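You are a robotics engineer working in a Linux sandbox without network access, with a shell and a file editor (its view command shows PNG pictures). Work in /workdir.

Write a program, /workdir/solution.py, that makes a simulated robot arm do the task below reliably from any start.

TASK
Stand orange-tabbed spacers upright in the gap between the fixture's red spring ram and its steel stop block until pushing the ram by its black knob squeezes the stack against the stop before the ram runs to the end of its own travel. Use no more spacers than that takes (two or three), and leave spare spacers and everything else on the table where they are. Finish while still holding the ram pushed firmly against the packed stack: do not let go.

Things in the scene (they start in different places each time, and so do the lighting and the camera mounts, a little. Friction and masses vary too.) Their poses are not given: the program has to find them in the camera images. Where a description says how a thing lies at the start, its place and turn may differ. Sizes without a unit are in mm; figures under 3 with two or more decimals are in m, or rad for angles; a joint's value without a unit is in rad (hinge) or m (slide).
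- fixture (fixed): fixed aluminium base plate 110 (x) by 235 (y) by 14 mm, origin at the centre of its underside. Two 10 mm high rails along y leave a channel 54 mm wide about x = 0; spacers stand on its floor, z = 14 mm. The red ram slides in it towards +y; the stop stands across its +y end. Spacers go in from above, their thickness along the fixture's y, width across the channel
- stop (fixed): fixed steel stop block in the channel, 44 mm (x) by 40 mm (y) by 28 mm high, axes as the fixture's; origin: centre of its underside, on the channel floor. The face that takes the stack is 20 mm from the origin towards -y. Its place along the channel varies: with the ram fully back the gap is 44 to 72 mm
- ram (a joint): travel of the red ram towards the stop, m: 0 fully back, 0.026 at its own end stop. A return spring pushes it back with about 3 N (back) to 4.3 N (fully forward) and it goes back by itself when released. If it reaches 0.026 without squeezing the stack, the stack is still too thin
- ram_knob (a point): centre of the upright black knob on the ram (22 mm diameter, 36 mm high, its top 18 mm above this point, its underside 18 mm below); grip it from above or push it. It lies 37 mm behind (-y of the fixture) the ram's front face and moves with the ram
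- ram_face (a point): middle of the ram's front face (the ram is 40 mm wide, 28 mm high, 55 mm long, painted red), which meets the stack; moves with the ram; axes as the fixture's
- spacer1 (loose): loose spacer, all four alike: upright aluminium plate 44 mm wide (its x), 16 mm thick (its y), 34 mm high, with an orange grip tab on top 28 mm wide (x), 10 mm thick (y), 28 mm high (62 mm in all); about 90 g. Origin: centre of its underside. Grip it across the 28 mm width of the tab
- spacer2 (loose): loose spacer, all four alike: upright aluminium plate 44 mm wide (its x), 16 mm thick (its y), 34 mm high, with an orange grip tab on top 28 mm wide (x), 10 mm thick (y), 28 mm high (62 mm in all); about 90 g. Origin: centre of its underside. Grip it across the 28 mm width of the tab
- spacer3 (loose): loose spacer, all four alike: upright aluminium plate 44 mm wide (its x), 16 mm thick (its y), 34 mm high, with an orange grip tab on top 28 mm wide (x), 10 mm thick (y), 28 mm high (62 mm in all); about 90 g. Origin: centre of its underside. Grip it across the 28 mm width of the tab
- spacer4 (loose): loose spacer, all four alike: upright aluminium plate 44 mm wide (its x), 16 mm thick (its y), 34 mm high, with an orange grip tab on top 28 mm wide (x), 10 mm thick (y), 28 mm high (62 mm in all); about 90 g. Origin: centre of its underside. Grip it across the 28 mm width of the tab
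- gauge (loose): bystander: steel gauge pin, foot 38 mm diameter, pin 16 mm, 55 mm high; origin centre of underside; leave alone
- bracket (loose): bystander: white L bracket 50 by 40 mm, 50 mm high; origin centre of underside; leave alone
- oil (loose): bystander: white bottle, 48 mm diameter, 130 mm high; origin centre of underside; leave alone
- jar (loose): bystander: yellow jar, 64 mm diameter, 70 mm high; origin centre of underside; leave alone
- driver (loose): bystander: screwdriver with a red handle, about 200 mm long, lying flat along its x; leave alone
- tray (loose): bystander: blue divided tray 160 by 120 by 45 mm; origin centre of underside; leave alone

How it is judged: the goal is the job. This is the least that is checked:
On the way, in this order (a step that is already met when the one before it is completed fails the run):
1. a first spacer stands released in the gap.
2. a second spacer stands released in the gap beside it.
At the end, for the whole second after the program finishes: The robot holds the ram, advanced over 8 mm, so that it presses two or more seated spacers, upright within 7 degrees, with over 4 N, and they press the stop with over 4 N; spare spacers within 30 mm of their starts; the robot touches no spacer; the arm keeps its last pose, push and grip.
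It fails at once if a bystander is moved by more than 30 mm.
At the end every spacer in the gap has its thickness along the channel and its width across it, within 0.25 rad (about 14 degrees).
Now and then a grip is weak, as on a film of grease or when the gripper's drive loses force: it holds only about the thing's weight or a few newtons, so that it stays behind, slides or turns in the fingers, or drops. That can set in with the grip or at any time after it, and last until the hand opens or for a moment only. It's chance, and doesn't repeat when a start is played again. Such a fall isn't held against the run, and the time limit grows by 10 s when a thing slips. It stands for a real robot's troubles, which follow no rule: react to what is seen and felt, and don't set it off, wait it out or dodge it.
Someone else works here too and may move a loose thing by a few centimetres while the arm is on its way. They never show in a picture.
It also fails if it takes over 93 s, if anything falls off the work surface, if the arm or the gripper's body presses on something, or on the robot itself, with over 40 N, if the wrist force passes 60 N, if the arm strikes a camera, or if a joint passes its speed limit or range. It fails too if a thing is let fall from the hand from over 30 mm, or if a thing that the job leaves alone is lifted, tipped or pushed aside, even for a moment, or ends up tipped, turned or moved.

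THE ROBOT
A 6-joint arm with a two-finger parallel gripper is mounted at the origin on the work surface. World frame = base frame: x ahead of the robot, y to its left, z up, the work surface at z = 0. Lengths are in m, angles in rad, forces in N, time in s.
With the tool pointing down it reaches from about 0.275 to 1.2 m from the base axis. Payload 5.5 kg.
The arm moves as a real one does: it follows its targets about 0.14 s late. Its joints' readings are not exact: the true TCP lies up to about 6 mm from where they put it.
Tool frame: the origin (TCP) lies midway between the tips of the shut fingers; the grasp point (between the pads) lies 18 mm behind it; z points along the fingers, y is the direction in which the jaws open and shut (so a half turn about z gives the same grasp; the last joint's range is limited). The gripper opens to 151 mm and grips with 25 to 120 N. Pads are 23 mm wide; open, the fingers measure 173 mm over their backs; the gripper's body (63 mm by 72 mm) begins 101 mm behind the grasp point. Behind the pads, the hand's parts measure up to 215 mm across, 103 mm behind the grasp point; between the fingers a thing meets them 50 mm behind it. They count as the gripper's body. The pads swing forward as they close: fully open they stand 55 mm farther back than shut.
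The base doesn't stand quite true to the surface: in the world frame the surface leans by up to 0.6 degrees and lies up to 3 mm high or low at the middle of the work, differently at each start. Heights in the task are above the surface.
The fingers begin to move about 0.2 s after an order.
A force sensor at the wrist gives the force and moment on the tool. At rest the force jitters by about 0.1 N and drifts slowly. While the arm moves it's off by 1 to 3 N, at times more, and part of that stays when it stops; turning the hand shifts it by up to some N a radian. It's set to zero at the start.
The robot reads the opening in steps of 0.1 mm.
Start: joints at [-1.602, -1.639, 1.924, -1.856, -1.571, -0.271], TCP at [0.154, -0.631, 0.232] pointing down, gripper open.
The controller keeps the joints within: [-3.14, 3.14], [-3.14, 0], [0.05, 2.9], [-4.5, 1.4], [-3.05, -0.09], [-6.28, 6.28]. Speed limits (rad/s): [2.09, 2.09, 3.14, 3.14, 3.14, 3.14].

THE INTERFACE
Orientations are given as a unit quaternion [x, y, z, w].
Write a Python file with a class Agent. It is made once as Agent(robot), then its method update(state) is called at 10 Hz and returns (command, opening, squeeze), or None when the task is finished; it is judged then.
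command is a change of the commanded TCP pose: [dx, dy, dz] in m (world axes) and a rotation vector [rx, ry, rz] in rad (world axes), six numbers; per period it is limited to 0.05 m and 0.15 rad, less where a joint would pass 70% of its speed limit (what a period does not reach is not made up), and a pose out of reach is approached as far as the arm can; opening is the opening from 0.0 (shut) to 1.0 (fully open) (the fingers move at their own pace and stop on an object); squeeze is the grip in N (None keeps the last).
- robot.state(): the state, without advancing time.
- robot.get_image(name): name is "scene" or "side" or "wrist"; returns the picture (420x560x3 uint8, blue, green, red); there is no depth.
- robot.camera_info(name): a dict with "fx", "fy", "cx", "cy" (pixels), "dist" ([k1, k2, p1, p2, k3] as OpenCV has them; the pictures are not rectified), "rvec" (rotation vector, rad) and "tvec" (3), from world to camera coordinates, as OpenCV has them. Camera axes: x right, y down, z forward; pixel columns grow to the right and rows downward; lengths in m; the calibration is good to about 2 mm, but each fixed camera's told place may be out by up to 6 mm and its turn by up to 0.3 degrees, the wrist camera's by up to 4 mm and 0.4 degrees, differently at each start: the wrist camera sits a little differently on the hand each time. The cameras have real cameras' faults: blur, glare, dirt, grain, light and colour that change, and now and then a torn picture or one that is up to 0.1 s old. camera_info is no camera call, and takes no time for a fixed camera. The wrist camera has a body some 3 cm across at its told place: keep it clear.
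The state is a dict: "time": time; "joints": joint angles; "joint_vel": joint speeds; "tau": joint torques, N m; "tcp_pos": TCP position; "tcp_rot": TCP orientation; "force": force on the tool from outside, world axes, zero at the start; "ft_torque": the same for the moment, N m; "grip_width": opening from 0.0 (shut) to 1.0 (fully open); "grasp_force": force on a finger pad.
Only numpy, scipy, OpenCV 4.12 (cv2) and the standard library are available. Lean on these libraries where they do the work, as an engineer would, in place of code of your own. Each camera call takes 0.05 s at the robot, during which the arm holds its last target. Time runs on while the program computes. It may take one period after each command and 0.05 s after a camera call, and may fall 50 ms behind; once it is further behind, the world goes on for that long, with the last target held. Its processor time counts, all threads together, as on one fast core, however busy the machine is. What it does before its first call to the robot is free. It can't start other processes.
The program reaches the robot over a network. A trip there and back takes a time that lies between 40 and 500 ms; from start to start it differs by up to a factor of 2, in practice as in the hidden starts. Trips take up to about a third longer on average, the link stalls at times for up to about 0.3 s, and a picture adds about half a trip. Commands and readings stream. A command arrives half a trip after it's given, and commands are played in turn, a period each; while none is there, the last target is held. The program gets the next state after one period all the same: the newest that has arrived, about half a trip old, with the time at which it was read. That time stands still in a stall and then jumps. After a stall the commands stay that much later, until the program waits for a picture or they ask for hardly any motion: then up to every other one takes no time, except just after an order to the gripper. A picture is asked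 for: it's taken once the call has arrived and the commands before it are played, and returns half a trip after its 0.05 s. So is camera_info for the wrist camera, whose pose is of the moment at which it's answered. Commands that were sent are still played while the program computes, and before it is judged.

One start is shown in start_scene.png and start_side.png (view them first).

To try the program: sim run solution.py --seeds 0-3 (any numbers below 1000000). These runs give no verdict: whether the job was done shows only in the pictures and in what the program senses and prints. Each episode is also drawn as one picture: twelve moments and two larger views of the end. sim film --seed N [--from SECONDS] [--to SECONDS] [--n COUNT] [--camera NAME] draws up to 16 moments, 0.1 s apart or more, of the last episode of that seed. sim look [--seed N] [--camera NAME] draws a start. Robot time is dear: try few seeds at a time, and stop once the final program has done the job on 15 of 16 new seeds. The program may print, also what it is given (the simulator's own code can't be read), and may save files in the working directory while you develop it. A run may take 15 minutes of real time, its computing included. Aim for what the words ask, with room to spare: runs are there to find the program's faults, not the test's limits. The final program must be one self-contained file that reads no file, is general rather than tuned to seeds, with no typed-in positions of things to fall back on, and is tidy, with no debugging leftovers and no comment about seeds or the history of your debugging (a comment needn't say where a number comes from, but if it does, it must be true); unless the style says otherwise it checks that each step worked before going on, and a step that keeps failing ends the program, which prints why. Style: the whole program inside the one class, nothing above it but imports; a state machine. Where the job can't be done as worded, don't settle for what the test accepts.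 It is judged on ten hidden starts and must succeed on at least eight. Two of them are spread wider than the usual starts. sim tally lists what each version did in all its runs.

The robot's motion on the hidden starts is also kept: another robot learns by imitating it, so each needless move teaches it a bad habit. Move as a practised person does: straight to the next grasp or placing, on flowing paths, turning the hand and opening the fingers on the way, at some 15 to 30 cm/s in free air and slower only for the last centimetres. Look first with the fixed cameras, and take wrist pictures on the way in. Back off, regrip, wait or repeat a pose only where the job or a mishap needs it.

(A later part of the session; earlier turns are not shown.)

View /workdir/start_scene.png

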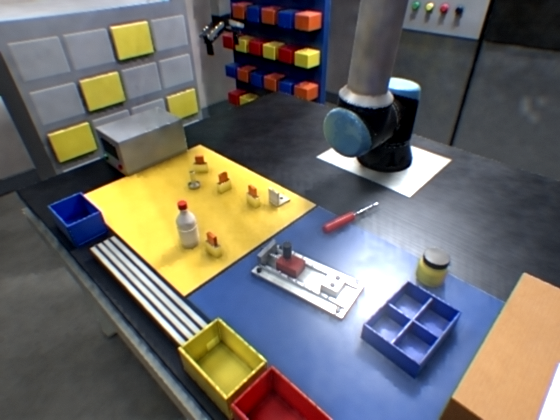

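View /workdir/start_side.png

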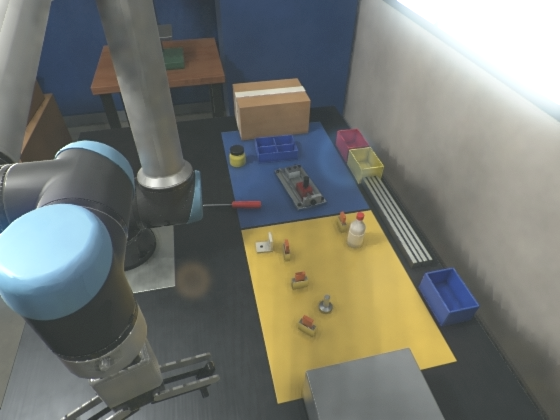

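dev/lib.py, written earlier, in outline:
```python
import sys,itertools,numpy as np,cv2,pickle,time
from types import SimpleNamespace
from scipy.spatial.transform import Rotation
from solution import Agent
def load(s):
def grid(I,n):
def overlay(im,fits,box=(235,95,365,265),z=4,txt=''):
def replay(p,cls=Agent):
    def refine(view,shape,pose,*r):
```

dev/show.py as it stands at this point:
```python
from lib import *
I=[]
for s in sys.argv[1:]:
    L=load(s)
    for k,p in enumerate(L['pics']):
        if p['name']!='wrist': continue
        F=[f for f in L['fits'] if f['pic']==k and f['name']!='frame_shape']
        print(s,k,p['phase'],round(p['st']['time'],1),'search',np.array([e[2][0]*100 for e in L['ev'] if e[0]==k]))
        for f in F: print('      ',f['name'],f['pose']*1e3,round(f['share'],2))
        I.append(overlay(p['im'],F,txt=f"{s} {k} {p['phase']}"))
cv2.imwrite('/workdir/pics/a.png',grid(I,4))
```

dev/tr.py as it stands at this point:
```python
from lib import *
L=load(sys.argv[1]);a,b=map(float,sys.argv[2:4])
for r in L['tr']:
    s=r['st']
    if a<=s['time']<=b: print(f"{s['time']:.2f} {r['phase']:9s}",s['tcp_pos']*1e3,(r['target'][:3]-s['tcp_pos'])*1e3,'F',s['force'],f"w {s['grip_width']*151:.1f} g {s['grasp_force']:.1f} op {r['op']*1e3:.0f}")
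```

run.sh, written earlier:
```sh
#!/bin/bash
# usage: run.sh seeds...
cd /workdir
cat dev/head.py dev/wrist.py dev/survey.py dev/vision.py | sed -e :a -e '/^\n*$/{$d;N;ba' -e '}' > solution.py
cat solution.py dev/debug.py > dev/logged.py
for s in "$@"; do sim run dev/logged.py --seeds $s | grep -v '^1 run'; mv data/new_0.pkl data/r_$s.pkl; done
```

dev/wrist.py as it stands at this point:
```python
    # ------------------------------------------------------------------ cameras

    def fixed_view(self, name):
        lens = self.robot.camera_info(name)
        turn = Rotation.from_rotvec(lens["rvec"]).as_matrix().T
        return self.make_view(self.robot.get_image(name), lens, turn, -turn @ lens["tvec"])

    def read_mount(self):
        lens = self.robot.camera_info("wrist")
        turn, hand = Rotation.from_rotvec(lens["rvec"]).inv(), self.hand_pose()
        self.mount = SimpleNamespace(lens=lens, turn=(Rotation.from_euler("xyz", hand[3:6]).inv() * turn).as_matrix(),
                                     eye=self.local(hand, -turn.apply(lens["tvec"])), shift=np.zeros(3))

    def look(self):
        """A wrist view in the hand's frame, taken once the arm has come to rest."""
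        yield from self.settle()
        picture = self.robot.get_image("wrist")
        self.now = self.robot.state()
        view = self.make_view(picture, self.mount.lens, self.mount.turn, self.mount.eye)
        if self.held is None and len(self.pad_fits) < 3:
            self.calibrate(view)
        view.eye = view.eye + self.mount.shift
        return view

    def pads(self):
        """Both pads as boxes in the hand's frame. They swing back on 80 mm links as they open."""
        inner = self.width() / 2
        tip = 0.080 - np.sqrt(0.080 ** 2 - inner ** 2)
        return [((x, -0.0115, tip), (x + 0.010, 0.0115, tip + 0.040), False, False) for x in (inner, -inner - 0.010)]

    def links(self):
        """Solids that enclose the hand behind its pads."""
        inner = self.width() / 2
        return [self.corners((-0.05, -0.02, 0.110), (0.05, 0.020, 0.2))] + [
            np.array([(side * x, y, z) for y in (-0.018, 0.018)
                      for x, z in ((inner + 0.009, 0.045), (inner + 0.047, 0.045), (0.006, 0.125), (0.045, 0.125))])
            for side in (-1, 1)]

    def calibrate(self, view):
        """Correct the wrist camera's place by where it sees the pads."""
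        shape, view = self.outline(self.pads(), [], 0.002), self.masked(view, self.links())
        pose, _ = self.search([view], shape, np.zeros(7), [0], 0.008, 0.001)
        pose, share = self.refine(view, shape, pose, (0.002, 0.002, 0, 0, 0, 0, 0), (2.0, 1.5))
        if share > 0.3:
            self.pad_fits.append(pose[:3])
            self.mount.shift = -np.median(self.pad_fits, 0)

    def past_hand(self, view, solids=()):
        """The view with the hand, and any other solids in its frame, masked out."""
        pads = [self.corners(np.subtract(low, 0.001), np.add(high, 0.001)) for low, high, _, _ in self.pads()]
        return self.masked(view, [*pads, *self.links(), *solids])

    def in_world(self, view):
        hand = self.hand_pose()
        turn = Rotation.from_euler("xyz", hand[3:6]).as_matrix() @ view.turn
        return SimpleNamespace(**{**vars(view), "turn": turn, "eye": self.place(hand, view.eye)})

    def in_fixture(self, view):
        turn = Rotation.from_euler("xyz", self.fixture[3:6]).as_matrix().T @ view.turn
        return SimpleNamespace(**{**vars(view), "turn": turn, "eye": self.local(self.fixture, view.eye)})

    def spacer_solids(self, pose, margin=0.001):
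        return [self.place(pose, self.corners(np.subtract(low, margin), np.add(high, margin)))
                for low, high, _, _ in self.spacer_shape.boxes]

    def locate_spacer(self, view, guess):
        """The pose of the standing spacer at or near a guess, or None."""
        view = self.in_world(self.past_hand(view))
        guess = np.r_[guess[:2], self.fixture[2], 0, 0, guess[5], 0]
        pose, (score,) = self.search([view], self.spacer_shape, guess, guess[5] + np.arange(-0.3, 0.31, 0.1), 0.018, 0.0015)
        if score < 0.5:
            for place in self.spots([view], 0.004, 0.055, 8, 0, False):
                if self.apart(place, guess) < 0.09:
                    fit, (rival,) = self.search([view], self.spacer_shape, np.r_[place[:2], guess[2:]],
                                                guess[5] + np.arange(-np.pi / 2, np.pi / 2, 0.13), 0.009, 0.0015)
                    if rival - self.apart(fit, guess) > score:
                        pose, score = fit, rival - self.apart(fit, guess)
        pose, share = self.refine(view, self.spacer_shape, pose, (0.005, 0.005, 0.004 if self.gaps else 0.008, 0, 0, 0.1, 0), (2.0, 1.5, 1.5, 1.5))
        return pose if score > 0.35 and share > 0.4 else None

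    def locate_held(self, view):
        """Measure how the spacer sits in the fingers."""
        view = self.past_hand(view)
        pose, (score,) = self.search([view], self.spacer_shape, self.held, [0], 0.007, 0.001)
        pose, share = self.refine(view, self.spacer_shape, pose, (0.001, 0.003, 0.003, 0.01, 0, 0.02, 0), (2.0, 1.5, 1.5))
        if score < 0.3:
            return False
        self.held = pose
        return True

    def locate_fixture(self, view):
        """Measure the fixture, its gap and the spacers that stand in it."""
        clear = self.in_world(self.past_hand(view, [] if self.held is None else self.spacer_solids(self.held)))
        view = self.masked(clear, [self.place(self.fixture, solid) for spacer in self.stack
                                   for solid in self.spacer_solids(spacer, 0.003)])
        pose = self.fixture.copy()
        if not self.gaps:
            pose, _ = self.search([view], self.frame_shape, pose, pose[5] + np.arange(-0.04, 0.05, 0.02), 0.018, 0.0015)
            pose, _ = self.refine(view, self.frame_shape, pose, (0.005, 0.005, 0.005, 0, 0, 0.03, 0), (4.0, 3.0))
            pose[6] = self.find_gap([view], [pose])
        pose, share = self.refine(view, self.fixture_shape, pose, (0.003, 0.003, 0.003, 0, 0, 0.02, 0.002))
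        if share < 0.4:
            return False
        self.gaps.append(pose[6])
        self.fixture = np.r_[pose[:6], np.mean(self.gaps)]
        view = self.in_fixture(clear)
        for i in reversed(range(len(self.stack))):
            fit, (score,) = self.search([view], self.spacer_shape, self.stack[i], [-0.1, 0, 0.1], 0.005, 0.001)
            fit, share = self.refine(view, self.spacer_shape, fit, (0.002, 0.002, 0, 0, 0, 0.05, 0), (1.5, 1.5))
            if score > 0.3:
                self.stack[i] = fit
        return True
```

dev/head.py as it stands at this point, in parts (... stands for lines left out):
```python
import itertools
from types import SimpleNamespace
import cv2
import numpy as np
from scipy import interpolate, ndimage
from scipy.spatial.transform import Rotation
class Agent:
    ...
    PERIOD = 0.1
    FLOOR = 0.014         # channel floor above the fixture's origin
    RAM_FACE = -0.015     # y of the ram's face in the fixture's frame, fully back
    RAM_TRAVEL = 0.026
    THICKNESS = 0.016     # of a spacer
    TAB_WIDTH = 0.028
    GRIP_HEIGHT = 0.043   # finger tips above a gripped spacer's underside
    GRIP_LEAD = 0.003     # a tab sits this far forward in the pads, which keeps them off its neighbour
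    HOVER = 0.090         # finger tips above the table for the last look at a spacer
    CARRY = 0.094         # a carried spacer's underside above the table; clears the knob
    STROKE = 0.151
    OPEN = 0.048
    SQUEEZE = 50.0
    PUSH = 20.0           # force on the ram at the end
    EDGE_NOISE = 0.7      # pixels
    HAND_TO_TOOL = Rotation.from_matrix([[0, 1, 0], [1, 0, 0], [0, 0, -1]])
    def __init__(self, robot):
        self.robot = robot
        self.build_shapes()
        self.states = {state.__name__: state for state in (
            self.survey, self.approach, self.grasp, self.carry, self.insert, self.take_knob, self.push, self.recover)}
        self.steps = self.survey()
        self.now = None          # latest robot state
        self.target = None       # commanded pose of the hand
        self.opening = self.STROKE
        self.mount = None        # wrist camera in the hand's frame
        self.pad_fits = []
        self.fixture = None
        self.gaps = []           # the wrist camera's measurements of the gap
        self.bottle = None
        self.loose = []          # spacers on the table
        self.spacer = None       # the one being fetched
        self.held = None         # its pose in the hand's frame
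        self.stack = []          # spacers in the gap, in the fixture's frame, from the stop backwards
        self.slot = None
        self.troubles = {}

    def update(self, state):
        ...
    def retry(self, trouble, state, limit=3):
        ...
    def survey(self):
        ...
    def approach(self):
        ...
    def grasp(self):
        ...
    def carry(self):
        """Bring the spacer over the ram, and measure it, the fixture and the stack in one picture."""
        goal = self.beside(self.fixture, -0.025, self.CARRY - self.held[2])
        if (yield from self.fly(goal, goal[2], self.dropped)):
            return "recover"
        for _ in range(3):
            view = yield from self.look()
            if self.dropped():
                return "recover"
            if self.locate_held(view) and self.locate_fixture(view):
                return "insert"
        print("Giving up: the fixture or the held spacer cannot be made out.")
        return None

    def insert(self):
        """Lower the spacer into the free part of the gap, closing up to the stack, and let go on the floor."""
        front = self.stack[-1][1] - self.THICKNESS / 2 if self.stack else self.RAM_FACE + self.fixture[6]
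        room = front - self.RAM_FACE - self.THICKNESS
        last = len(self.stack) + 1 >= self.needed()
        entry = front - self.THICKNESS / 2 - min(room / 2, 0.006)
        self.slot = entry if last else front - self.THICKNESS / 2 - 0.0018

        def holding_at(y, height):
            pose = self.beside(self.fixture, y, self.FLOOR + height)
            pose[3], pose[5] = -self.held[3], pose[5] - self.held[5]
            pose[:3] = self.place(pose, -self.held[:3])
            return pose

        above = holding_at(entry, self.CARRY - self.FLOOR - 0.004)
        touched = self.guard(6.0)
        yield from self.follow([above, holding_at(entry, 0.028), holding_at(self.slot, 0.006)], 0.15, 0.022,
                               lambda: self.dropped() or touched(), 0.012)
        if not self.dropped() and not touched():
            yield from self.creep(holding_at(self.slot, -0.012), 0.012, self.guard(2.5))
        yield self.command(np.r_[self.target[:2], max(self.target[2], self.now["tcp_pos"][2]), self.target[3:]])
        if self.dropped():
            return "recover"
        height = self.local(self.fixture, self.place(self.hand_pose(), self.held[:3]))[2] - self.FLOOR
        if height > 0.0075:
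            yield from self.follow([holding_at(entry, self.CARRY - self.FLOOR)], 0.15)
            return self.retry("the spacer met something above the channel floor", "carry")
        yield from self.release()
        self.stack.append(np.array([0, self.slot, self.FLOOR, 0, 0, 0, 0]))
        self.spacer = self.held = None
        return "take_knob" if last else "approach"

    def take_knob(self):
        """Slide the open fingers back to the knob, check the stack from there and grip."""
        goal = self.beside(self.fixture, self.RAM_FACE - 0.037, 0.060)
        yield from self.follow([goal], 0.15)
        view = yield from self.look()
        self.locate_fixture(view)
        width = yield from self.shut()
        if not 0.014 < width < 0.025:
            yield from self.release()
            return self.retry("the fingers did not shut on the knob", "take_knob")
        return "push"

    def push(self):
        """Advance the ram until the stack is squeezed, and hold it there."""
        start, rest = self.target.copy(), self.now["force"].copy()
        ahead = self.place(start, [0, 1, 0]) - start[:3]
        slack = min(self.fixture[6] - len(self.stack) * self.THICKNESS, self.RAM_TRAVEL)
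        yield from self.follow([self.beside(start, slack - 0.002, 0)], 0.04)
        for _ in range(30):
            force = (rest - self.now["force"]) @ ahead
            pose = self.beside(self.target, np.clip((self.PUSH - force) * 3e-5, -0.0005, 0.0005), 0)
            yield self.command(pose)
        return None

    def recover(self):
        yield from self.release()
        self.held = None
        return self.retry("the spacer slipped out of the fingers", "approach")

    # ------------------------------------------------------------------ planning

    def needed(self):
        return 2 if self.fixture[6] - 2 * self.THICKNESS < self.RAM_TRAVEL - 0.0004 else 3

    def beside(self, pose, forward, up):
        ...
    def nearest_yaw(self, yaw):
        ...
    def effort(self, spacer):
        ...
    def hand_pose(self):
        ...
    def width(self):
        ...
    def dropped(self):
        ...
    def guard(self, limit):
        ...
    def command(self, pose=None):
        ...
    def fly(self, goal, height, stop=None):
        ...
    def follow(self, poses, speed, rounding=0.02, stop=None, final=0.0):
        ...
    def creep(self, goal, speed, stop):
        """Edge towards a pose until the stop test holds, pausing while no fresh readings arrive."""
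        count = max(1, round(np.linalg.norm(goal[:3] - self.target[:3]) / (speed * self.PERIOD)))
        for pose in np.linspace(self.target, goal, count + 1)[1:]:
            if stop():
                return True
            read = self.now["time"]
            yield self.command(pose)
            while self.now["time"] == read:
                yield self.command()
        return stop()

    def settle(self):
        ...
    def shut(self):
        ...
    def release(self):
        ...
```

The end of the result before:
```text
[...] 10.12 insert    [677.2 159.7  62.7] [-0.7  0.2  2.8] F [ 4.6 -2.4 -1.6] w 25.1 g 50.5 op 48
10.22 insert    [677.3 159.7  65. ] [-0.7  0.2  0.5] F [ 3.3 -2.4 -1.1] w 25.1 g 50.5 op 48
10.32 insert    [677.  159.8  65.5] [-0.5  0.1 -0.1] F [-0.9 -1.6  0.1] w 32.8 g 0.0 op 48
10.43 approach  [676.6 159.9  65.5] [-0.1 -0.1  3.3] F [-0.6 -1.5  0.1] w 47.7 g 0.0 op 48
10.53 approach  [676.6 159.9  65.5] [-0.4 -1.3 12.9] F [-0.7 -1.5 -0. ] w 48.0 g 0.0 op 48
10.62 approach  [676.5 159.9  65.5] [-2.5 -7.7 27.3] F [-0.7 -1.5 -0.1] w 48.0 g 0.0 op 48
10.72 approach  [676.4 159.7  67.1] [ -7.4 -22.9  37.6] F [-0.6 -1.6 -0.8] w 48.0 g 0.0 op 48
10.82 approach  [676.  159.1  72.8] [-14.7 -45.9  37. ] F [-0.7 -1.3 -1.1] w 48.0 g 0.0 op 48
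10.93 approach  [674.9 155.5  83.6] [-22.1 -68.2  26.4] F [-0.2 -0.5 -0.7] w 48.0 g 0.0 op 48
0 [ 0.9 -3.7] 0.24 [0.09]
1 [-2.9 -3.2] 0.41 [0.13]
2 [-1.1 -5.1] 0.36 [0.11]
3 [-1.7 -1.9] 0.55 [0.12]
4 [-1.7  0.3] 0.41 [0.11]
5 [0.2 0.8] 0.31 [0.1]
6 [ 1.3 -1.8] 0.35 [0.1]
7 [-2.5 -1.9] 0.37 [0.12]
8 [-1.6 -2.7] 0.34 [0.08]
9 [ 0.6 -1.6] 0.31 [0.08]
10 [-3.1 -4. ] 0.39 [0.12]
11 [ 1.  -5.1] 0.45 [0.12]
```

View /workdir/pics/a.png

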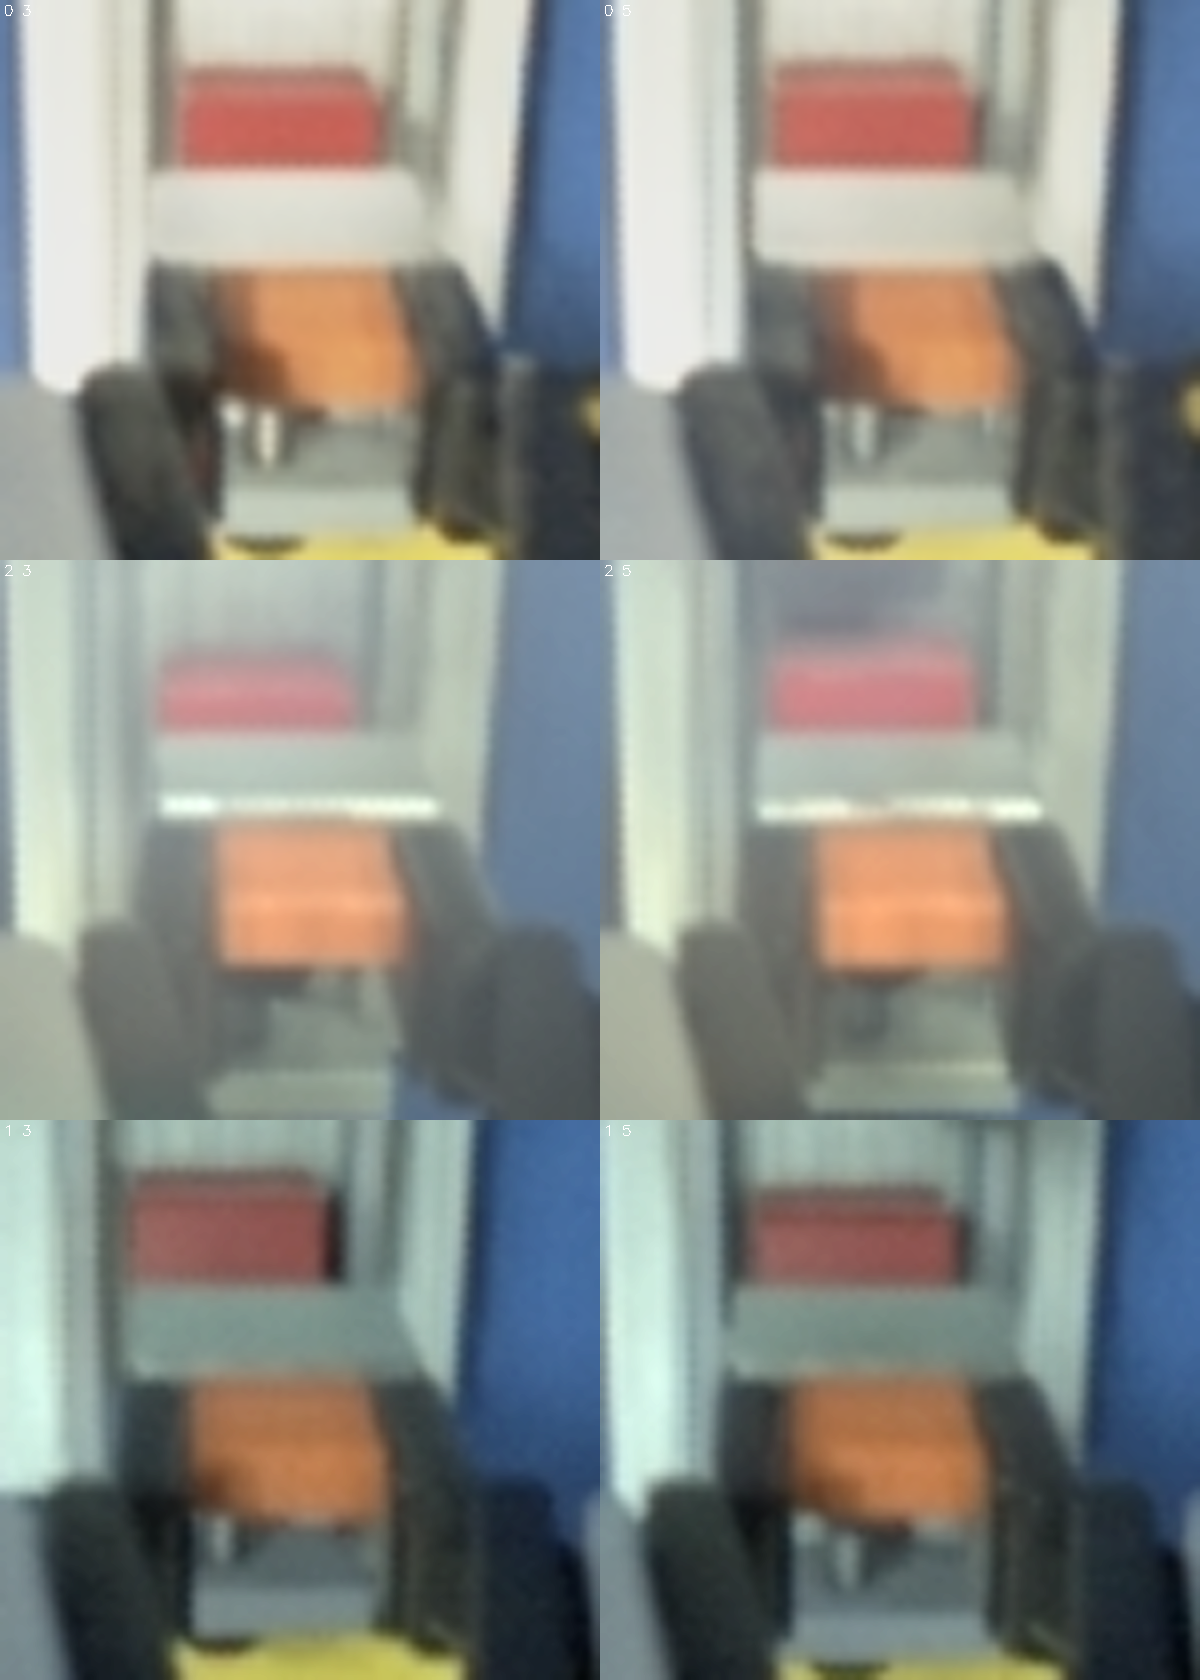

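```bash
cd /workdir/dev; python3 - <<'E'
s=open('wrist.py').read()
s=s.replace("(x + 0.010, 0.0115, tip + 0.040)","(x + 0.010, 0.0095, tip + 0.040)").replace("They swing back on 80 mm links as they open.","They swing back on 80 mm links as they open,\n        and their tips look 2 mm narrower in front than the pads are.")
a=s.index('    def locate_held');b=s.index('    def locate_fixture')
s=s[:a]+'''    def locate_held(self, view):
        """Measure how the spacer sits in the fingers: the jaws centre it, but it may have slid or swung."""
        view = self.past_hand(view)
        shifts = np.outer(np.arange(-0.005, 0.0051, 0.001), [0, 1, 0])
        scores = self.match(view, self.spacer_shape, self.held, shifts)
        pose, score = self.held + np.r_[shifts[scores.argmax()], np.zeros(4)], scores.max()
        pose, share = self.refine(view, self.spacer_shape, pose, (0, 0.003, 0.002, 0.01, 0, 0, 0), (2.0, 1.5, 1.5))
        if score < 0.3:
            return False
        self.held = pose
        return True

'''+s[b:]
open('wrist.py','w').write(s)
s=open('head.py').read()
a=s.index('    def push');b=s.index('    def recover')
s=s[:a]+'''    def push(self):
        """Advance the ram until the stack is squeezed, giving way to sideways and upward forces."""
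        start = self.hand_pose()
        slack = min(self.fixture[6] - len(self.stack) * self.THICKNESS, self.RAM_TRAVEL)
        step, firm = 0.0, 0
        for _ in range(100):
            force = Rotation.from_euler("z", -start[5]).apply(self.now["force"] - self.rest)
            left = slack - self.local(start, self.target[:3])[1]
            step = min(step + 0.0015, max(0.4 * left, 0.0006), 0.004) if -force[1] < 0.4 * self.PUSH else 2e-5 * (self.PUSH + force[1])
            give = 2e-5 * (force - force.clip(-1.5, 1.5))
            firm = firm + 1 if -force[1] > 0.8 * self.PUSH else 0
            if firm == 5:
                break
            yield from self.step_to(np.r_[self.place(self.target, [give[0], step, give[2]]), self.target[3:]])
        view = yield from self.look()
        return None

'''+s[b:]
s=s.replace("""            read = self.now["time"]
            yield self.command(pose)
            while self.now["time"] == read:
                yield self.command()
        return stop()
""","""            yield from self.step_to(pose)
        return stop()

    def step_to(self, pose):
        \"\"\"One command, then a pause for as long as no fresh reading arrives.\"\"\"
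        read = self.now["time"]
        yield self.command(pose)
        while self.now["time"] == read:
            yield self.command()
""").replace("until the stop test holds, pausing while no fresh readings arrive.","until the stop test holds.")
s=s.replace("""        self.locate_fixture(view)
        width""","""        self.locate_fixture(view)
        self.rest = self.now["force"].copy()
        width""").replace("        self.slot = None\n","        self.slot = None\n        self.rest = None         # force reading before the knob is gripped\n")
s=s.replace("holding_at(self.slot, 0.006)","holding_at(self.slot, 0.004)").replace("touched(), 0.012)","touched(), 0.008)").replace("-0.012), 0.012,","-0.012), 0.008,")
s=s.replace("self.held is None and len(self.pad_fits) < 3","XX")
open('head.py','w').write(s)
E
./run.sh; cd ..; cat dev/logged.py - > dev/empty.py <<'E'
class Agent(Agent):
    def approach(s):
        s.opening=s.OPEN
        yield from s.fly(s.beside(s.fixture,-0.052,0.12),0.15)
        v=yield from s.look()
        print(s.locate_fixture(v))
        return 'take_knob'
E
sim run dev/empty.py --seeds 1; mv data/new_0.pkl data/r_e1.pkl; dev/run.sh 3 4 5; cd dev
cat > push.py <<'E'
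from lib import *
np.set_printoptions(precision=2)
for sd in sys.argv[1:]:
    L=load(sd);T=[r['st'] for r in L['tr'] if r['phase']=='push'];A=L['pics'][-1]['agent'];fx=A['fixture']
    if not T: continue
    i=[k for k,r in enumerate(L['tr']) if r['phase']=='take_knob'][-1];rest=A.get('rest',L['tr'][i-3]['st']['force']);R=Rotation.from_euler('z',-fx[5])
    P=R.apply([s['tcp_pos']-T[0]['tcp_pos'] for s in T])*1e3;F=R.apply([s['force']-rest for s in T])
    j=np.argmax(-F[:,1]>9)
    print(sd,'slack',round(fx[6]*1e3-16*len(A['stack']),2),'gaps',np.array(A['gaps'])*1e3,'travel@9N',P[j,1].round(2),'end',P[-1],'F0',F[0],'Fend',F[-1],'max',(-F[:,1]).max().round(1),'T',len(T))
E
python3 push.py e1 1 0 2 3 4 5; python3 show.py e1 3 4 5; python3 tr.py e1 7 30
```

```text
seed 1: ran (12.45 s, 0.39 s of it while the program computed)
  peaks (forces smoothed over 0.04 s; joint_speed as a share of its limit): {'wrist_N': 21.14, 'joint_speed': 0.24}
  printed:
    True
    END 11.0 gaps [54.8 54.9] n 0 F [  4.9 -19.2  -0.8]
seed 1 drawn, picture: /workdir/pics/film_19_1.png
1 run
seed 3: stopped at 13.78 s: the force at the wrist passed 60 N (13.78 s, 0.97 s of it while the program computed)
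  peaks (forces smoothed over 0.04 s; joint_speed as a share of its limit): {'wrist_N': 60.65, 'joint_speed': 0.25}; upsets: ['spacer1 was moved 25 mm at 3.1 s']
  printed:
    11.3 s: the spacer met something above the channel floor; trying again.
seed 3 drawn, picture: /workdir/pics/film_20_3.png
seed 4: ran (33.21 s, 0.4 s of it while the program computed)
  peaks (forces smoothed over 0.04 s; joint_speed as a share of its limit): {'wrist_N': 26.93, 'joint_speed': 0.3}
  printed:
    7.4 s: the spacer slipped out of the fingers; trying again.
    9.8 s: the fingers did not shut on the tab; trying again.
    END 31.7 gaps [53.  53.2 53.6] n 2 F [  2.3 -20.4  -3.2]
seed 4 drawn, picture: /workdir/pics/film_21_4.png
seed 5: ran (26.58 s, 1.32 s of it while the program computed)
  peaks (forces smoothed over 0.04 s; joint_speed as a share of its limit): {'wrist_N': 34.2, 'joint_speed': 0.4}
  printed:
    END 25.1 gaps [53.8 53.9 54.3] n 2 F [ -0.2 -22.6  -0.4]
seed 5 drawn, picture: /workdir/pics/film_22_5.png
e1 slack 54.84 gaps [54.78 54.91] travel@9N 26.32 end [ 0.16 26.65  0.16] F0 [7.5  1.71 2.1 ] Fend [  0.64 -21.16  -1.2 ] max 21.2 T 36
1 slack 22.39 gaps [54.46 54.32] travel@9N 24.2 end [-0.03 24.26  0.1 ] F0 [6.85 1.93 2.57] Fend [  6.6  -18.08  -2.66] max 19.5 T 36
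0 slack 21.36 gaps [69.54 69.35 69.19] travel@9N 21.88 end [-0.   22.    0.08] F0 [9.87 0.1  0.4 ] Fend [  4.51 -19.38   9.47] max 25.4 T 36
2 slack 14.78 gaps [46.77 46.79] travel@9N 17.27 end [-0.03 17.39  0.04] F0 [-5.19 -2.01 10.91] Fend [-12.5  -21.68  26.01] max 25.8 T 35
4 slack 21.25 gaps [52.99 53.17 53.59] travel@9N 22.78 end [ 0.08 22.86  0.12] F0 [ 8.7  -0.68  0.82] Fend [  6.17 -19.95  -3.17] max 22.0 T 36
5 slack 21.99 gaps [53.77 53.95 54.26] travel@9N 23.0 end [-0.16 23.15  0.34] F0 [-0.13 -0.17  5.39] Fend [  2.35 -21.4   -0.52] max 22.1 T 35
e1 2 approach 5.5 search [23.  65.9]
       pads [-3.8 -1.6  0.   0.   0.   0.   0. ] 0.6
       fixture_shape [593.3 126.4  -8.1   0.    0.  216.6  54.8] 0.77
e1 3 take_knob 6.8 search [24.2]
       pads [-4.2 -1.8  0.   0.   0.   0.   0. ] 0.56
       fixture_shape [593.9 126.6  -7.5   0.    0.  218.1  54.9] 0.73
e1 4 push 11.1 search [16.3]
       pads [-3.9 -1.4  0.   0.   0.   0.   0. ] 0.53
3 2 approach 5.5 search [35.6 65.5]
       pads [-1.2  0.2  0.   0.   0.   0.   0. ] 0.76
       spacer_shape [595.1 -61.   -2.5   0.    0.  127.    0. ] 0.77
3 3 carry 9.1 search [65.4]
       spacer_shape [  0.    3.2 -43.   -5.6   0.    0.    0. ] 0.78
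       fixture_shape [ 639.7  196.7   -8.9    0.     0.  -161.9   63.7] 0.82
3 4 carry 12.4 search []
       spacer_shape [  0.    3.  -42.8  -7.8   0.    0.    0. ] 0.76
       fixture_shape [ 639.6  195.3   -9.3    0.     0.  -161.    63.7] 0.84
4 2 approach 4.7 search [30.3 60.8]
       pads [-0.9  1.8  0.   0.   0.   0.   0. ] 0.62
       spacer_shape [ 444.1 -213.    -5.2    0.     0.  -344.     0. ] 0.64
4 3 approach 8.5 search [32.4 61.8]
       pads [-1.4  1.8  0.   0.   0.   0.   0. ] 0.57
       spacer_shape [ 444.8 -216.   -12.9    0.     0.  -346.6    0. ] 0.69
4 4 approach 10.9 search [32.1 63.9]
       pads [-1.4  1.8  0.   0.   0.   0.   0. ] 0.57
       spacer_shape [ 445.5 -215.8  -10.5    0.     0.  -353.6    0. ] 0.71
4 5 carry 14.9 search [63.4]
       spacer_shape [  0.    4.1 -42.2   7.6   0.    0.    0. ] 0.73
       fixture_shape [ 545.1  220.    -8.     0.     0.  -218.7   53. ] 0.83
4 6 approach 20.3 search [61.4]
       spacer_shape [ 495.7 -176.9   -8.1    0.     0.  -188.5    0. ] 0.68
4 7 carry 24.3 search [73.]
       spacer_shape [  0.    3.6 -42.4   7.9   0.    0.    0. ] 0.56
       fixture_shape [ 545.1  220.2   -8.4    0.     0.  -219.8   53.2] 0.84
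       spacer_shape [ 0.5 30.4 14.   0.   0.   2.4  0. ] 0.71
4 8 take_knob 27.5 search [76.  79.2]
       fixture_shape [ 545.4  219.8   -7.6    0.     0.  -217.9   53.6] 0.75
       spacer_shape [-0.4  9.5 14.   0.   0.  -1.   0. ] 0.78
       spacer_shape [ 0.4 28.7 14.   0.   0.  -7.2  0. ] 0.61
4 9 push 31.9 search []
5 2 approach 5.3 search [35.5 70.5]
       pads [-0.1  3.6  0.   0.   0.   0.   0. ] 0.69
       spacer_shape [ 499.5 -118.7   -7.6    0.     0.  -659.8    0. ] 0.8
5 3 carry 9.4 search [60.]
       spacer_shape [  0.    3.2 -43.2   2.2   0.    0.    0. ] 0.68
       fixture_shape [ 626.4  205.2  -10.3    0.     0.  -118.8   53.8] 0.82
5 4 approach 13.9 search [35.2 69.6]
       pads [-0.2  3.5  0.   0.   0.   0.   0. ] 0.69
       spacer_shape [489.5 -26.7  -9.3   0.    0.  772.6   0. ] 0.76
5 5 carry 18.2 search [74.7]
       spacer_shape [  0.    2.6 -42.2  11.2   0.    0.    0. ] 0.76
       fixture_shape [ 626.5  205.5  -10.4    0.     0.  -119.    53.9] 0.84
       spacer_shape [ 0.7 26.2 14.   0.   0.  62.2  0. ] 0.48
5 6 take_knob 21.0 search [27.5 66.5 79.8]
       pads [-0.1  2.8  0.   0.   0.   0.   0. ] 0.52
       fixture_shape [ 626.7  205.5   -8.7    0.     0.  -118.1   54.3] 0.79
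       spacer_shape [ 0.5  3.7 14.   0.   0.  49.4  0. ] 0.77
       spacer_shape [  0.6  28.3  14.    0.    0.  -19.2   0. ] 0.94
5 7 push 25.2 search []
7.06 take_knob [604.5  75.6  52. ] [-0.  0. -0.] F [-0.5  1.2 -0. ] w 44.2 g 0.0 op 0
7.17 take_knob [604.5  75.6  51.9] [-0. -0. -0.] F [-0.5  1.   0. ] w 27.0 g 0.0 op 0
7.26 take_knob [605.5  75.8  52.6] [-1.  -0.1 -0.7] F [6.1 4.6 3.1] w 18.6 g 50.7 op 0
7.36 push      [605.5  75.8  52.6] [-1.2  1.3 -0.7] F [6.4 4.5 2.3] w 18.6 g 50.6 op 0
7.46 push      [605.5  75.8  52.6] [-1.8  4.3 -0.6] F [6.5 4.4 2.3] w 18.6 g 50.6 op 0
7.56 push      [605.5  76.   52.6] [-2.5  8.  -0.7] F [7.  0.5 1.3] w 18.6 g 50.4 op 0
7.66 push      [605.3  77.1  52.6] [-3.1 10.9 -0.7] F [ 6.  -1.9  1.6] w 18.6 g 50.3 op 0
7.77 push      [604.7  79.9  52.6] [-3.3 11.9 -0.6] F [ 4.8 -2.6  3.3] w 18.6 g 50.5 op 0
7.87 push      [603.9  83.5  52.6] [-3.3 12.1 -0.6] F [ 3.1 -2.8  4.3] w 18.6 g 50.7 op 0
7.96 push      [603.2  87.   52.6] [-3.  10.8 -0.5] F [ 2.6 -3.2  5.2] w 18.6 g 50.8 op 0
8.06 push      [602.3  90.8  52.6] [-2.5  8.3 -0.4] F [ 1.5 -3.   5.3] w 18.6 g 50.8 op 0
8.17 push      [601.5  94.5  52.7] [-1.8  5.4 -0.4] F [ 2.3 -3.3  4.4] w 18.6 g 50.6 op 0
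8.26 push      [601.   96.7  52.7] [-1.4  3.8 -0.4] F [ 2.4 -3.1  3.3] w 18.6 g 50.5 op 0
8.36 push      [600.6  98.2  52.7] [-1.2  2.8 -0.4] F [ 3.2 -3.2  2.1] w 18.6 g 50.4 op 0
8.46 push      [600.4  99.2  52.7] [-1.   2.4 -0.4] F [ 3.5 -2.9  1.3] w 18.6 g 50.4 op 0
8.57 push      [600.2 100.   52.7] [-1.   2.3 -0.4] F [ 3.5 -2.9  1. ] w 18.6 g 50.3 op 0
8.66 push      [600.1 100.5  52.7] [-1.   2.3 -0.4] F [ 3.2 -3.   1.2] w 18.6 g 50.3 op 0
8.76 push      [600.  101.1  52.7] [-0.9  2.3 -0.4] F [ 3.1 -3.   1.7] w 18.6 g 50.3 op 0
8.86 push      [599.9 101.5  52.7] [-0.9  2.1 -0.4] F [ 3.6 -7.4  0.6] w 18.6 g 50.1 op 0
8.97 push      [599.9 101.7  52.8] [-0.9  2.1 -0.5] F [  4.8 -12.7  -0.8] w 18.5 g 49.9 op 0
9.06 push      [599.9 101.8  52.8] [-0.9  2.  -0.5] F [  5.3 -16.   -1.9] w 18.5 g 49.9 op 0
9.16 push      [599.9 101.9  52.8] [-0.9  1.9 -0.5] F [  5.6 -17.9  -2.1] w 18.5 g 49.9 op 0
9.26 push      [599.9 101.9  52.8] [-0.8  1.9 -0.5] F [  5.6 -18.8  -2.1] w 18.5 g 49.9 op 0
9.37 push      [599.9 101.9  52.8] [-0.8  1.9 -0.5] F [  5.5 -19.2  -1.8] w 18.5 g 49.9 op 0
9.46 push      [599.9 101.9  52.8] [-0.8  1.9 -0.5] F [  5.2 -19.3  -1.7] w 18.5 g 50.0 op 0
9.57 push      [599.9 101.9  52.8] [-0.9  1.9 -0.5] F [  4.9 -19.2  -1. ] w 18.5 g 50.0 op 0
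9.67 push      [599.9 101.9  52.8] [-0.9  1.9 -0.5] F [  4.8 -19.1  -1. ] w 18.5 g 50.0 op 0
9.77 push      [599.9 101.9  52.8] [-0.9  1.9 -0.5] F [  4.9 -19.2  -0.8] w 18.5 g 50.0 op 0
9.86 push      [599.9 101.9  52.8] [-0.9  1.9 -0.5] F [  4.7 -19.1  -0.9] w 18.5 g 50.0 op 0
9.96 push      [599.9 101.9  52.8] [-0.9  1.9 -0.5] F [  4.7 -19.2  -0.7] w 18.5 g 50.0 op 0
10.07 push      [599.9 101.9  52.8] [-0.9  1.9 -0.5] F [  4.7 -19.1  -1. ] w 18.5 g 50.0 op 0
10.17 push      [599.9 101.9  52.8] [-0.9  1.9 -0.5] F [  4.7 -19.2  -0.7] w 18.5 g 50.0 op 0
10.26 push      [599.9 101.9  52.8] [-0.9  1.9 -0.5] F [  4.8 -19.1  -1. ] w 18.5 g 50.0 op 0
10.36 push      [599.9 101.9  52.8] [-0.9  1.9 -0.5] F [  4.7 -19.2  -0.9] w 18.5 g 50.0 op 0
10.46 push      [599.9 101.8  52.8] [-0.9  1.9 -0.5] F [  4.7 -19.2  -0.9] w 18.5 g 50.0 op 0
10.56 push      [599.9 101.8  52.8] [-0.9  1.9 -0.5] F [  4.8 -19.3  -0.9] w 18.5 g 50.0 op 0
10.66 push      [599.9 101.8  52.8] [-0.8  1.9 -0.5] F [  4.7 -19.2  -0.7] w 18.5 g 50.0 op 0
10.76 push      [599.9 101.8  52.8] [-0.9  1.9 -0.5] F [  4.6 -19.3  -0.9] w 18.5 g 50.0 op 0
10.87 push      [599.9 101.8  52.8] [-0.9  1.9 -0.5] F [  4.7 -19.3  -1. ] w 18.5 g 50.0 op 0
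10.96 end       [599.9 101.8  52.8] [0. 0. 0.] F [  4.9 -19.2  -0.8] w 18.5 g 50.0 op 0
```

```bash
cd /workdir; cat dev/logged.py - > dev/touch.py <<'E'
class Agent(Agent):
    def approach(s):
        s.opening=s.OPEN
        yield from s.fly(s.beside(s.fixture,-0.13,0.20),0.2)
        v=yield from s.look(); s.locate_fixture(v); f=s.fixture.copy()
        for y,z,yaw in((-.16,.10,0),(-.06,.10,0),(0.13,.12,np.pi),(0.03,.12,np.pi)):
            p=s.beside(f,y,z);p[5]+=yaw
            yield from s.follow([p],.25); yield s.command(); v=yield from s.look()
        s.opening=0
        p=s.beside(f,.008,.035);p[5]+=np.pi
        yield from s.follow([p],.15); yield from s.settle()
        p=p.copy();p[2]-=.03
        yield from s.creep(p,.008,s.guard(2))
        print('touch',s.now['tcp_pos'][2]*1e3-14,'vision',f[2]*1e3)
        p[2]+=.05
        yield from s.follow([p],.1)
E
for s in 4 1 0; do sim run dev/touch.py --seeds $s | grep -v drawn; mv data/new_0.pkl data/r_t$s.pkl; done; cd dev; python3 tr.py 3 5.8 14 | sed -n '5,16p;42,56p;74,90p'; python3 tr.py 4 5.6 7.6;  python3 tr.py 4 9 9.9; python3 tr.py 4 11.5 12.5
```

```text
seed 4: stopped at 16.37 s: the force at the wrist passed 60 N (16.37 s, 0.47 s of it while the program computed)
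  peaks (forces smoothed over 0.04 s; joint_speed as a share of its limit): {'wrist_N': 61.43, 'joint_speed': 0.31}
  printed:
    touch -0.6659843676100561 vision -7.327675267210844
1 run
seed 1: stopped at 16.58 s: the force at the wrist passed 60 N (16.58 s, 0.56 s of it while the program computed)
  peaks (forces smoothed over 0.04 s; joint_speed as a share of its limit): {'wrist_N': 61.15, 'joint_speed': 0.31}
  printed:
    touch -3.9723510213279223 vision -7.579555837800889
1 run
seed 0: ran (19.22 s, 0.6 s of it while the program computed)
  peaks (forces smoothed over 0.04 s; joint_speed as a share of its limit): {'wrist_N': 57.03, 'joint_speed': 0.31}
  printed:
    touch 0.148171933226795 vision 0.3737782723590576
    END 17.8 gaps [69.9] n 0 F [ 0.3 -0.2  0.5]
1 run
6.29 grasp     [595.7 -64.1  57.6] [ -0.2   0.1 -17. ] F [-0.5  0.  -0.3] w 48.0 g 0.0 op 48
6.39 grasp     [595.4 -64.   48.9] [ 0.1 -0.  -8.4] F [-0.3 -0.  -1. ] w 48.0 g 0.0 op 0
6.49 grasp     [595.3 -63.9  43.5] [ 0.2 -0.1 -3. ] F [-0.3 -0.4 -0.8] w 48.0 g 0.0 op 0
6.58 grasp     [595.3 -63.9  41.3] [ 0.2 -0.1 -0.8] F [-0.4 -0.1 -0.3] w 48.0 g 0.0 op 0
6.69 grasp     [595.4 -64.   40.7] [ 0.1 -0.  -0.1] F [-0.4 -0.1 -0.3] w 42.9 g 0.0 op 0
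6.79 grasp     [595.5 -64.   40.6] [ 0. -0. -0.] F [-3.9  1.5 19.9] w 27.2 g 14.6 op 0
6.89 grasp     [596.1 -64.2  41.1] [-0.6  0.3 -0.6] F [-0.8 -0.4  7. ] w 24.8 g 51.1 op 0
6.99 carry     [596.1 -64.2  41.1] [-0.6  0.3  2.6] F [-0.8 -0.3  7. ] w 24.8 g 51.1 op 0
7.09 carry     [596.1 -64.2  41.1] [-0.6  0.3 12. ] F [-0.7 -0.4  6.9] w 24.8 g 51.1 op 0
7.19 carry     [595.5 -64.   41.6] [ 0.  -0.  27.3] F [-0.5 -0.2 -1.8] w 24.8 g 50.5 op 0
7.29 carry     [595.2 -63.9  45.8] [ 0.5  0.8 45. ] F [-0.6 -0.6 -2.3] w 24.8 g 50.5 op 0
7.32 carry     [595.2 -63.9  47.7] [ 1.8  7.9 65.7] F [-0.6 -0.4 -2.6] w 24.8 g 50.5 op 0
10.13 insert    [644.9 228.2  80.2] [  0.5   3.  -25.8] F [-0.7 -0.2 -1.2] w 24.8 g 50.5 op 0
10.23 insert    [644.9 229.3  68.7] [  0.5   2.3 -16.7] F [-0.2 -1.  -1.6] w 24.8 g 50.5 op 0
10.33 insert    [645.  230.3  60.2] [ 0.4  1.3 -9. ] F [-0.5 -0.5 -1.7] w 24.8 g 50.5 op 0
10.43 insert    [645.9 231.3  55.8] [-0.5  0.4  0. ] F [-8.  -0.9 36.8] w 24.8 g 55.0 op 0
10.53 insert    [648.1 231.8  55.6] [-2.7 -0.3  3.5] F [-9.9 -1.6 50.5] w 24.8 g 56.6 op 0
10.63 insert    [648.  231.8  56.1] [-2.7 -0.9 12.9] F [ 2.4 -1.1 13.7] w 24.8 g 52.1 op 0
10.73 insert    [645.8 231.5  56.8] [-0.6 -1.5 26.6] F [-0.3 -0.3 -2.5] w 24.8 g 50.5 op 0
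10.83 insert    [645.1 231.2  61.8] [-0.  -2.  36.2] F [-0.7  0.2 -2.2] w 24.8 g 50.5 op 0
10.93 insert    [645.  230.6  71.9] [-0.1 -2.2 39.2] F [-0.4 -0.4 -1. ] w 24.8 g 50.5 op 0
11.03 insert    [645.1 229.9  84.6] [-0.2 -2.  35.9] F [-0.6 -0.3 -1.5] w 24.8 g 50.5 op 0
11.08 insert    [645.1 229.6  91.4] [-0.3 -2.  34.8] F [-0.3  0.2 -1.8] w 24.8 g 50.5 op 0
11.23 insert    [645.1 228.5 110.4] [-0.3 -1.  17.6] F [-0.7 -0.3 -0.2] w 24.8 g 50.5 op 0
11.33 carry     [645.1 228.  119.3] [-0.8 -3.6  8.8] F [-0.5 -0.2 -0.8] w 24.8 g 50.5 op 0
11.43 carry     [645.  227.7 124.8] [ -2.2 -12.7   3.3] F [-0.4 -0.2 -0.7] w 24.8 g 50.5 op 0
11.53 carry     [644.7 226.7 127.2] [ -4.4 -26.2   0.9] F [-0.6  0.2 -0.9] w 24.8 g 50.5 op 0
13.47 insert    [644.8 228.5  65. ] [  0.5   2.  -14.3] F [-0.  -0.4 -1.7] w 24.8 g 50.5 op 0
13.57 insert    [644.9 229.5  57.3] [ 0.4  1.  -7.3] F [-0.6 -0.2 -2.5] w 24.8 g 50.5 op 0
13.68 insert    [647.4 230.4  55.6] [-2.1  0.1  0. ] F [-9.8 -1.6 49.9] w 24.8 g 56.6 op 0
5.60 grasp     [ 443.  -215.7   45.9] [ 0.1 -0.  -8.1] F [ 1.1  0.7 -0.4] w 48.0 g 0.0 op 0
5.70 grasp     [ 443.  -215.7   41. ] [ 0.1 -0.1 -3.1] F [ 1.1  0.2 -0.1] w 48.0 g 0.0 op 0
5.80 grasp     [ 443.  -215.7   38.6] [ 0.1 -0.1 -0.8] F [ 0.9  0.3 -0.3] w 48.0 g 0.0 op 0
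5.90 grasp     [ 443.  -215.7   38. ] [ 0.1 -0.1 -0.2] F [ 0.9  0.2 -0.1] w 45.4 g 0.0 op 0
6.00 grasp     [ 443.  -215.8   37.9] [ 0. -0. -0.] F [ 1.   0.3 -0.2] w 29.7 g 0.0 op 0
6.10 grasp     [ 443.5 -216.3   38.4] [-0.4  0.5 -0.5] F [0.8 0.8 7.4] w 25.6 g 50.4 op 0
6.20 carry     [ 443.5 -216.3   38.4] [-0.4  0.5  2.8] F [0.9 0.7 7.6] w 25.6 g 50.4 op 0
6.30 carry     [ 443.3 -216.1   38.2] [-0.3  0.3 12.7] F [1.  0.2 1. ] w 27.3 g 16.9 op 0
6.40 carry     [ 443.  -215.7   38.5] [ 0.1 -0.1 28.6] F [ 0.9  0.  -0.8] w 27.8 g 6.9 op 0
6.50 carry     [ 442.9 -215.6   42.2] [ 0.4  0.6 47.6] F [ 0.8  0.6 -1.7] w 27.8 g 6.3 op 0
6.60 carry     [ 442.8 -215.6   51.4] [ 2.1  7.9 61.9] F [ 1.   0.5 -1.5] w 27.6 g 4.8 op 0
6.70 carry     [ 443.  -215.5   66.8] [ 5.4 23.1 62. ] F [ 1.1 -0.2 -1.5] w 20.4 g 0.0 op 0
6.80 recover   [ 443.7 -213.8   87.6] [ 4.7 21.4 41.2] F [ 0.4  0.2 -1. ] w 0.2 g 0.0 op 48
6.90 recover   [ 445.8 -206.7  108.9] [ 2.7 14.3 19.9] F [ 1.3 -0.4  1. ] w 0.0 g 0.0 op 48
7.00 recover   [ 448.  -197.4  123.3] [0.4 5.  5.6] F [1.5 1.4 2.1] w 0.0 g 0.0 op 48
7.10 recover   [ 448.5 -193.8  127.7] [-0.1  1.4  1.1] F [0.8 0.6 0.6] w 2.6 g 0.0 op 48
7.20 recover   [ 448.5 -192.7  128.6] [-0.1  0.3  0.2] F [1.  0.3 0.1] w 18.4 g 0.0 op 48
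7.30 recover   [ 448.4 -192.5  128.8] [-0.   0.1  0. ] F [1.2 0.3 0.1] w 34.3 g 0.0 op 48
7.40 approach  [ 448.4 -192.4  128.8] [-0.4 -1.6 -2.5] F [1.2 0.3 0.1] w 47.7 g 0.0 op 48
7.50 approach  [ 448.4 -192.4  128.8] [-1.6 -6.3 -9.9] F [ 1.1  0.4 -0.1] w 48.0 g 0.0 op 48
7.60 approach  [ 448.4 -192.8  128.3] [ -3.4 -13.3 -20.9] F [1.2 0.6 0.3] w 48.0 g 0.0 op 48
9.02 grasp     [ 443.7 -219.2   60.8] [  0.2   0.4 -28.8] F [ 1.2  0.2 -0. ] w 48.0 g 0.0 op 48
9.12 grasp     [ 443.8 -219.    49.6] [ -0.    0.2 -19.5] F [ 1.1 -0.2  0.5] w 48.0 g 0.0 op 48
9.22 grasp     [ 443.7 -218.8   40.1] [  0.1  -0.  -10. ] F [ 1.   0.3 -0.1] w 48.0 g 0.0 op 0
9.32 grasp     [ 443.7 -218.7   33.8] [ 0.1 -0.1 -3.8] F [ 0.9  0.4 -0.6] w 48.0 g 0.0 op 0
9.42 grasp     [ 443.7 -218.7   31.1] [ 0.1 -0.1 -1. ] F [ 0.7  0.5 -0.4] w 48.0 g 0.0 op 0
9.52 grasp     [ 443.8 -218.8   30.3] [ 0.1 -0.1 -0.2] F [-1.1  0.9  1.7] w 45.4 g 0.9 op 0
9.62 grasp     [ 444.4 -219.4   30.8] [-0.6  0.6 -0.7] F [-0.8  1.4 12.5] w 39.2 g 49.7 op 0
9.72 grasp     [ 444.4 -219.4   30.8] [-0.6  0.6 -0.7] F [-1.   1.6 12.9] w 39.2 g 49.7 op 48
9.82 approach  [ 444.4 -219.4   30.8] [-0.6  0.6  2. ] F [-0.9  1.6 13.2] w 39.2 g 49.8 op 48
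11.57 grasp     [ 444.4 -218.6   40.4] [ 0.1 -0.  -7.9] F [ 0.7  0.2 -0.9] w 48.0 g 0.0 op 0
11.68 grasp     [ 444.4 -218.6   35.5] [ 0.1 -0.1 -3. ] F [ 1.2  0.2 -0.6] w 48.0 g 0.0 op 0
11.78 grasp     [ 444.4 -218.6   33.3] [ 0.1 -0.1 -0.8] F [ 1.   0.3 -0.5] w 48.0 g 0.0 op 0
11.88 grasp     [ 444.4 -218.6   32.7] [ 0.1 -0.  -0.2] F [ 0.8  0.1 -0.1] w 45.4 g 0.0 op 0
11.97 grasp     [ 445.1 -219.3   33.2] [-0.6  0.7 -0.7] F [-2.3  2.8 24.1] w 29.9 g 14.3 op 0
12.07 grasp     [ 445.7 -220.    33.9] [-1.2  1.3 -1.5] F [-0.1  1.1 21.6] w 26.0 g 60.4 op 0
12.18 carry     [ 445.7 -220.    33.9] [-1.2  1.3  2. ] F [-0.1  1.1 21.7] w 26.0 g 60.4 op 0
12.27 carry     [ 445.7 -220.    33.9] [-1.2  1.3 11.9] F [-0.1  1.1 21.5] w 26.0 g 60.4 op 0
12.38 carry     [ 445.4 -219.6   34.3] [-0.9  0.9 28.2] F [ 1.6 -0.4  2.5] w 25.9 g 52.8 op 0
12.47 carry     [ 444.3 -218.5   37.1] [ 0.3  0.2 48.7] F [ 0.7  0.3 -2. ] w 25.7 g 52.0 op 0
```

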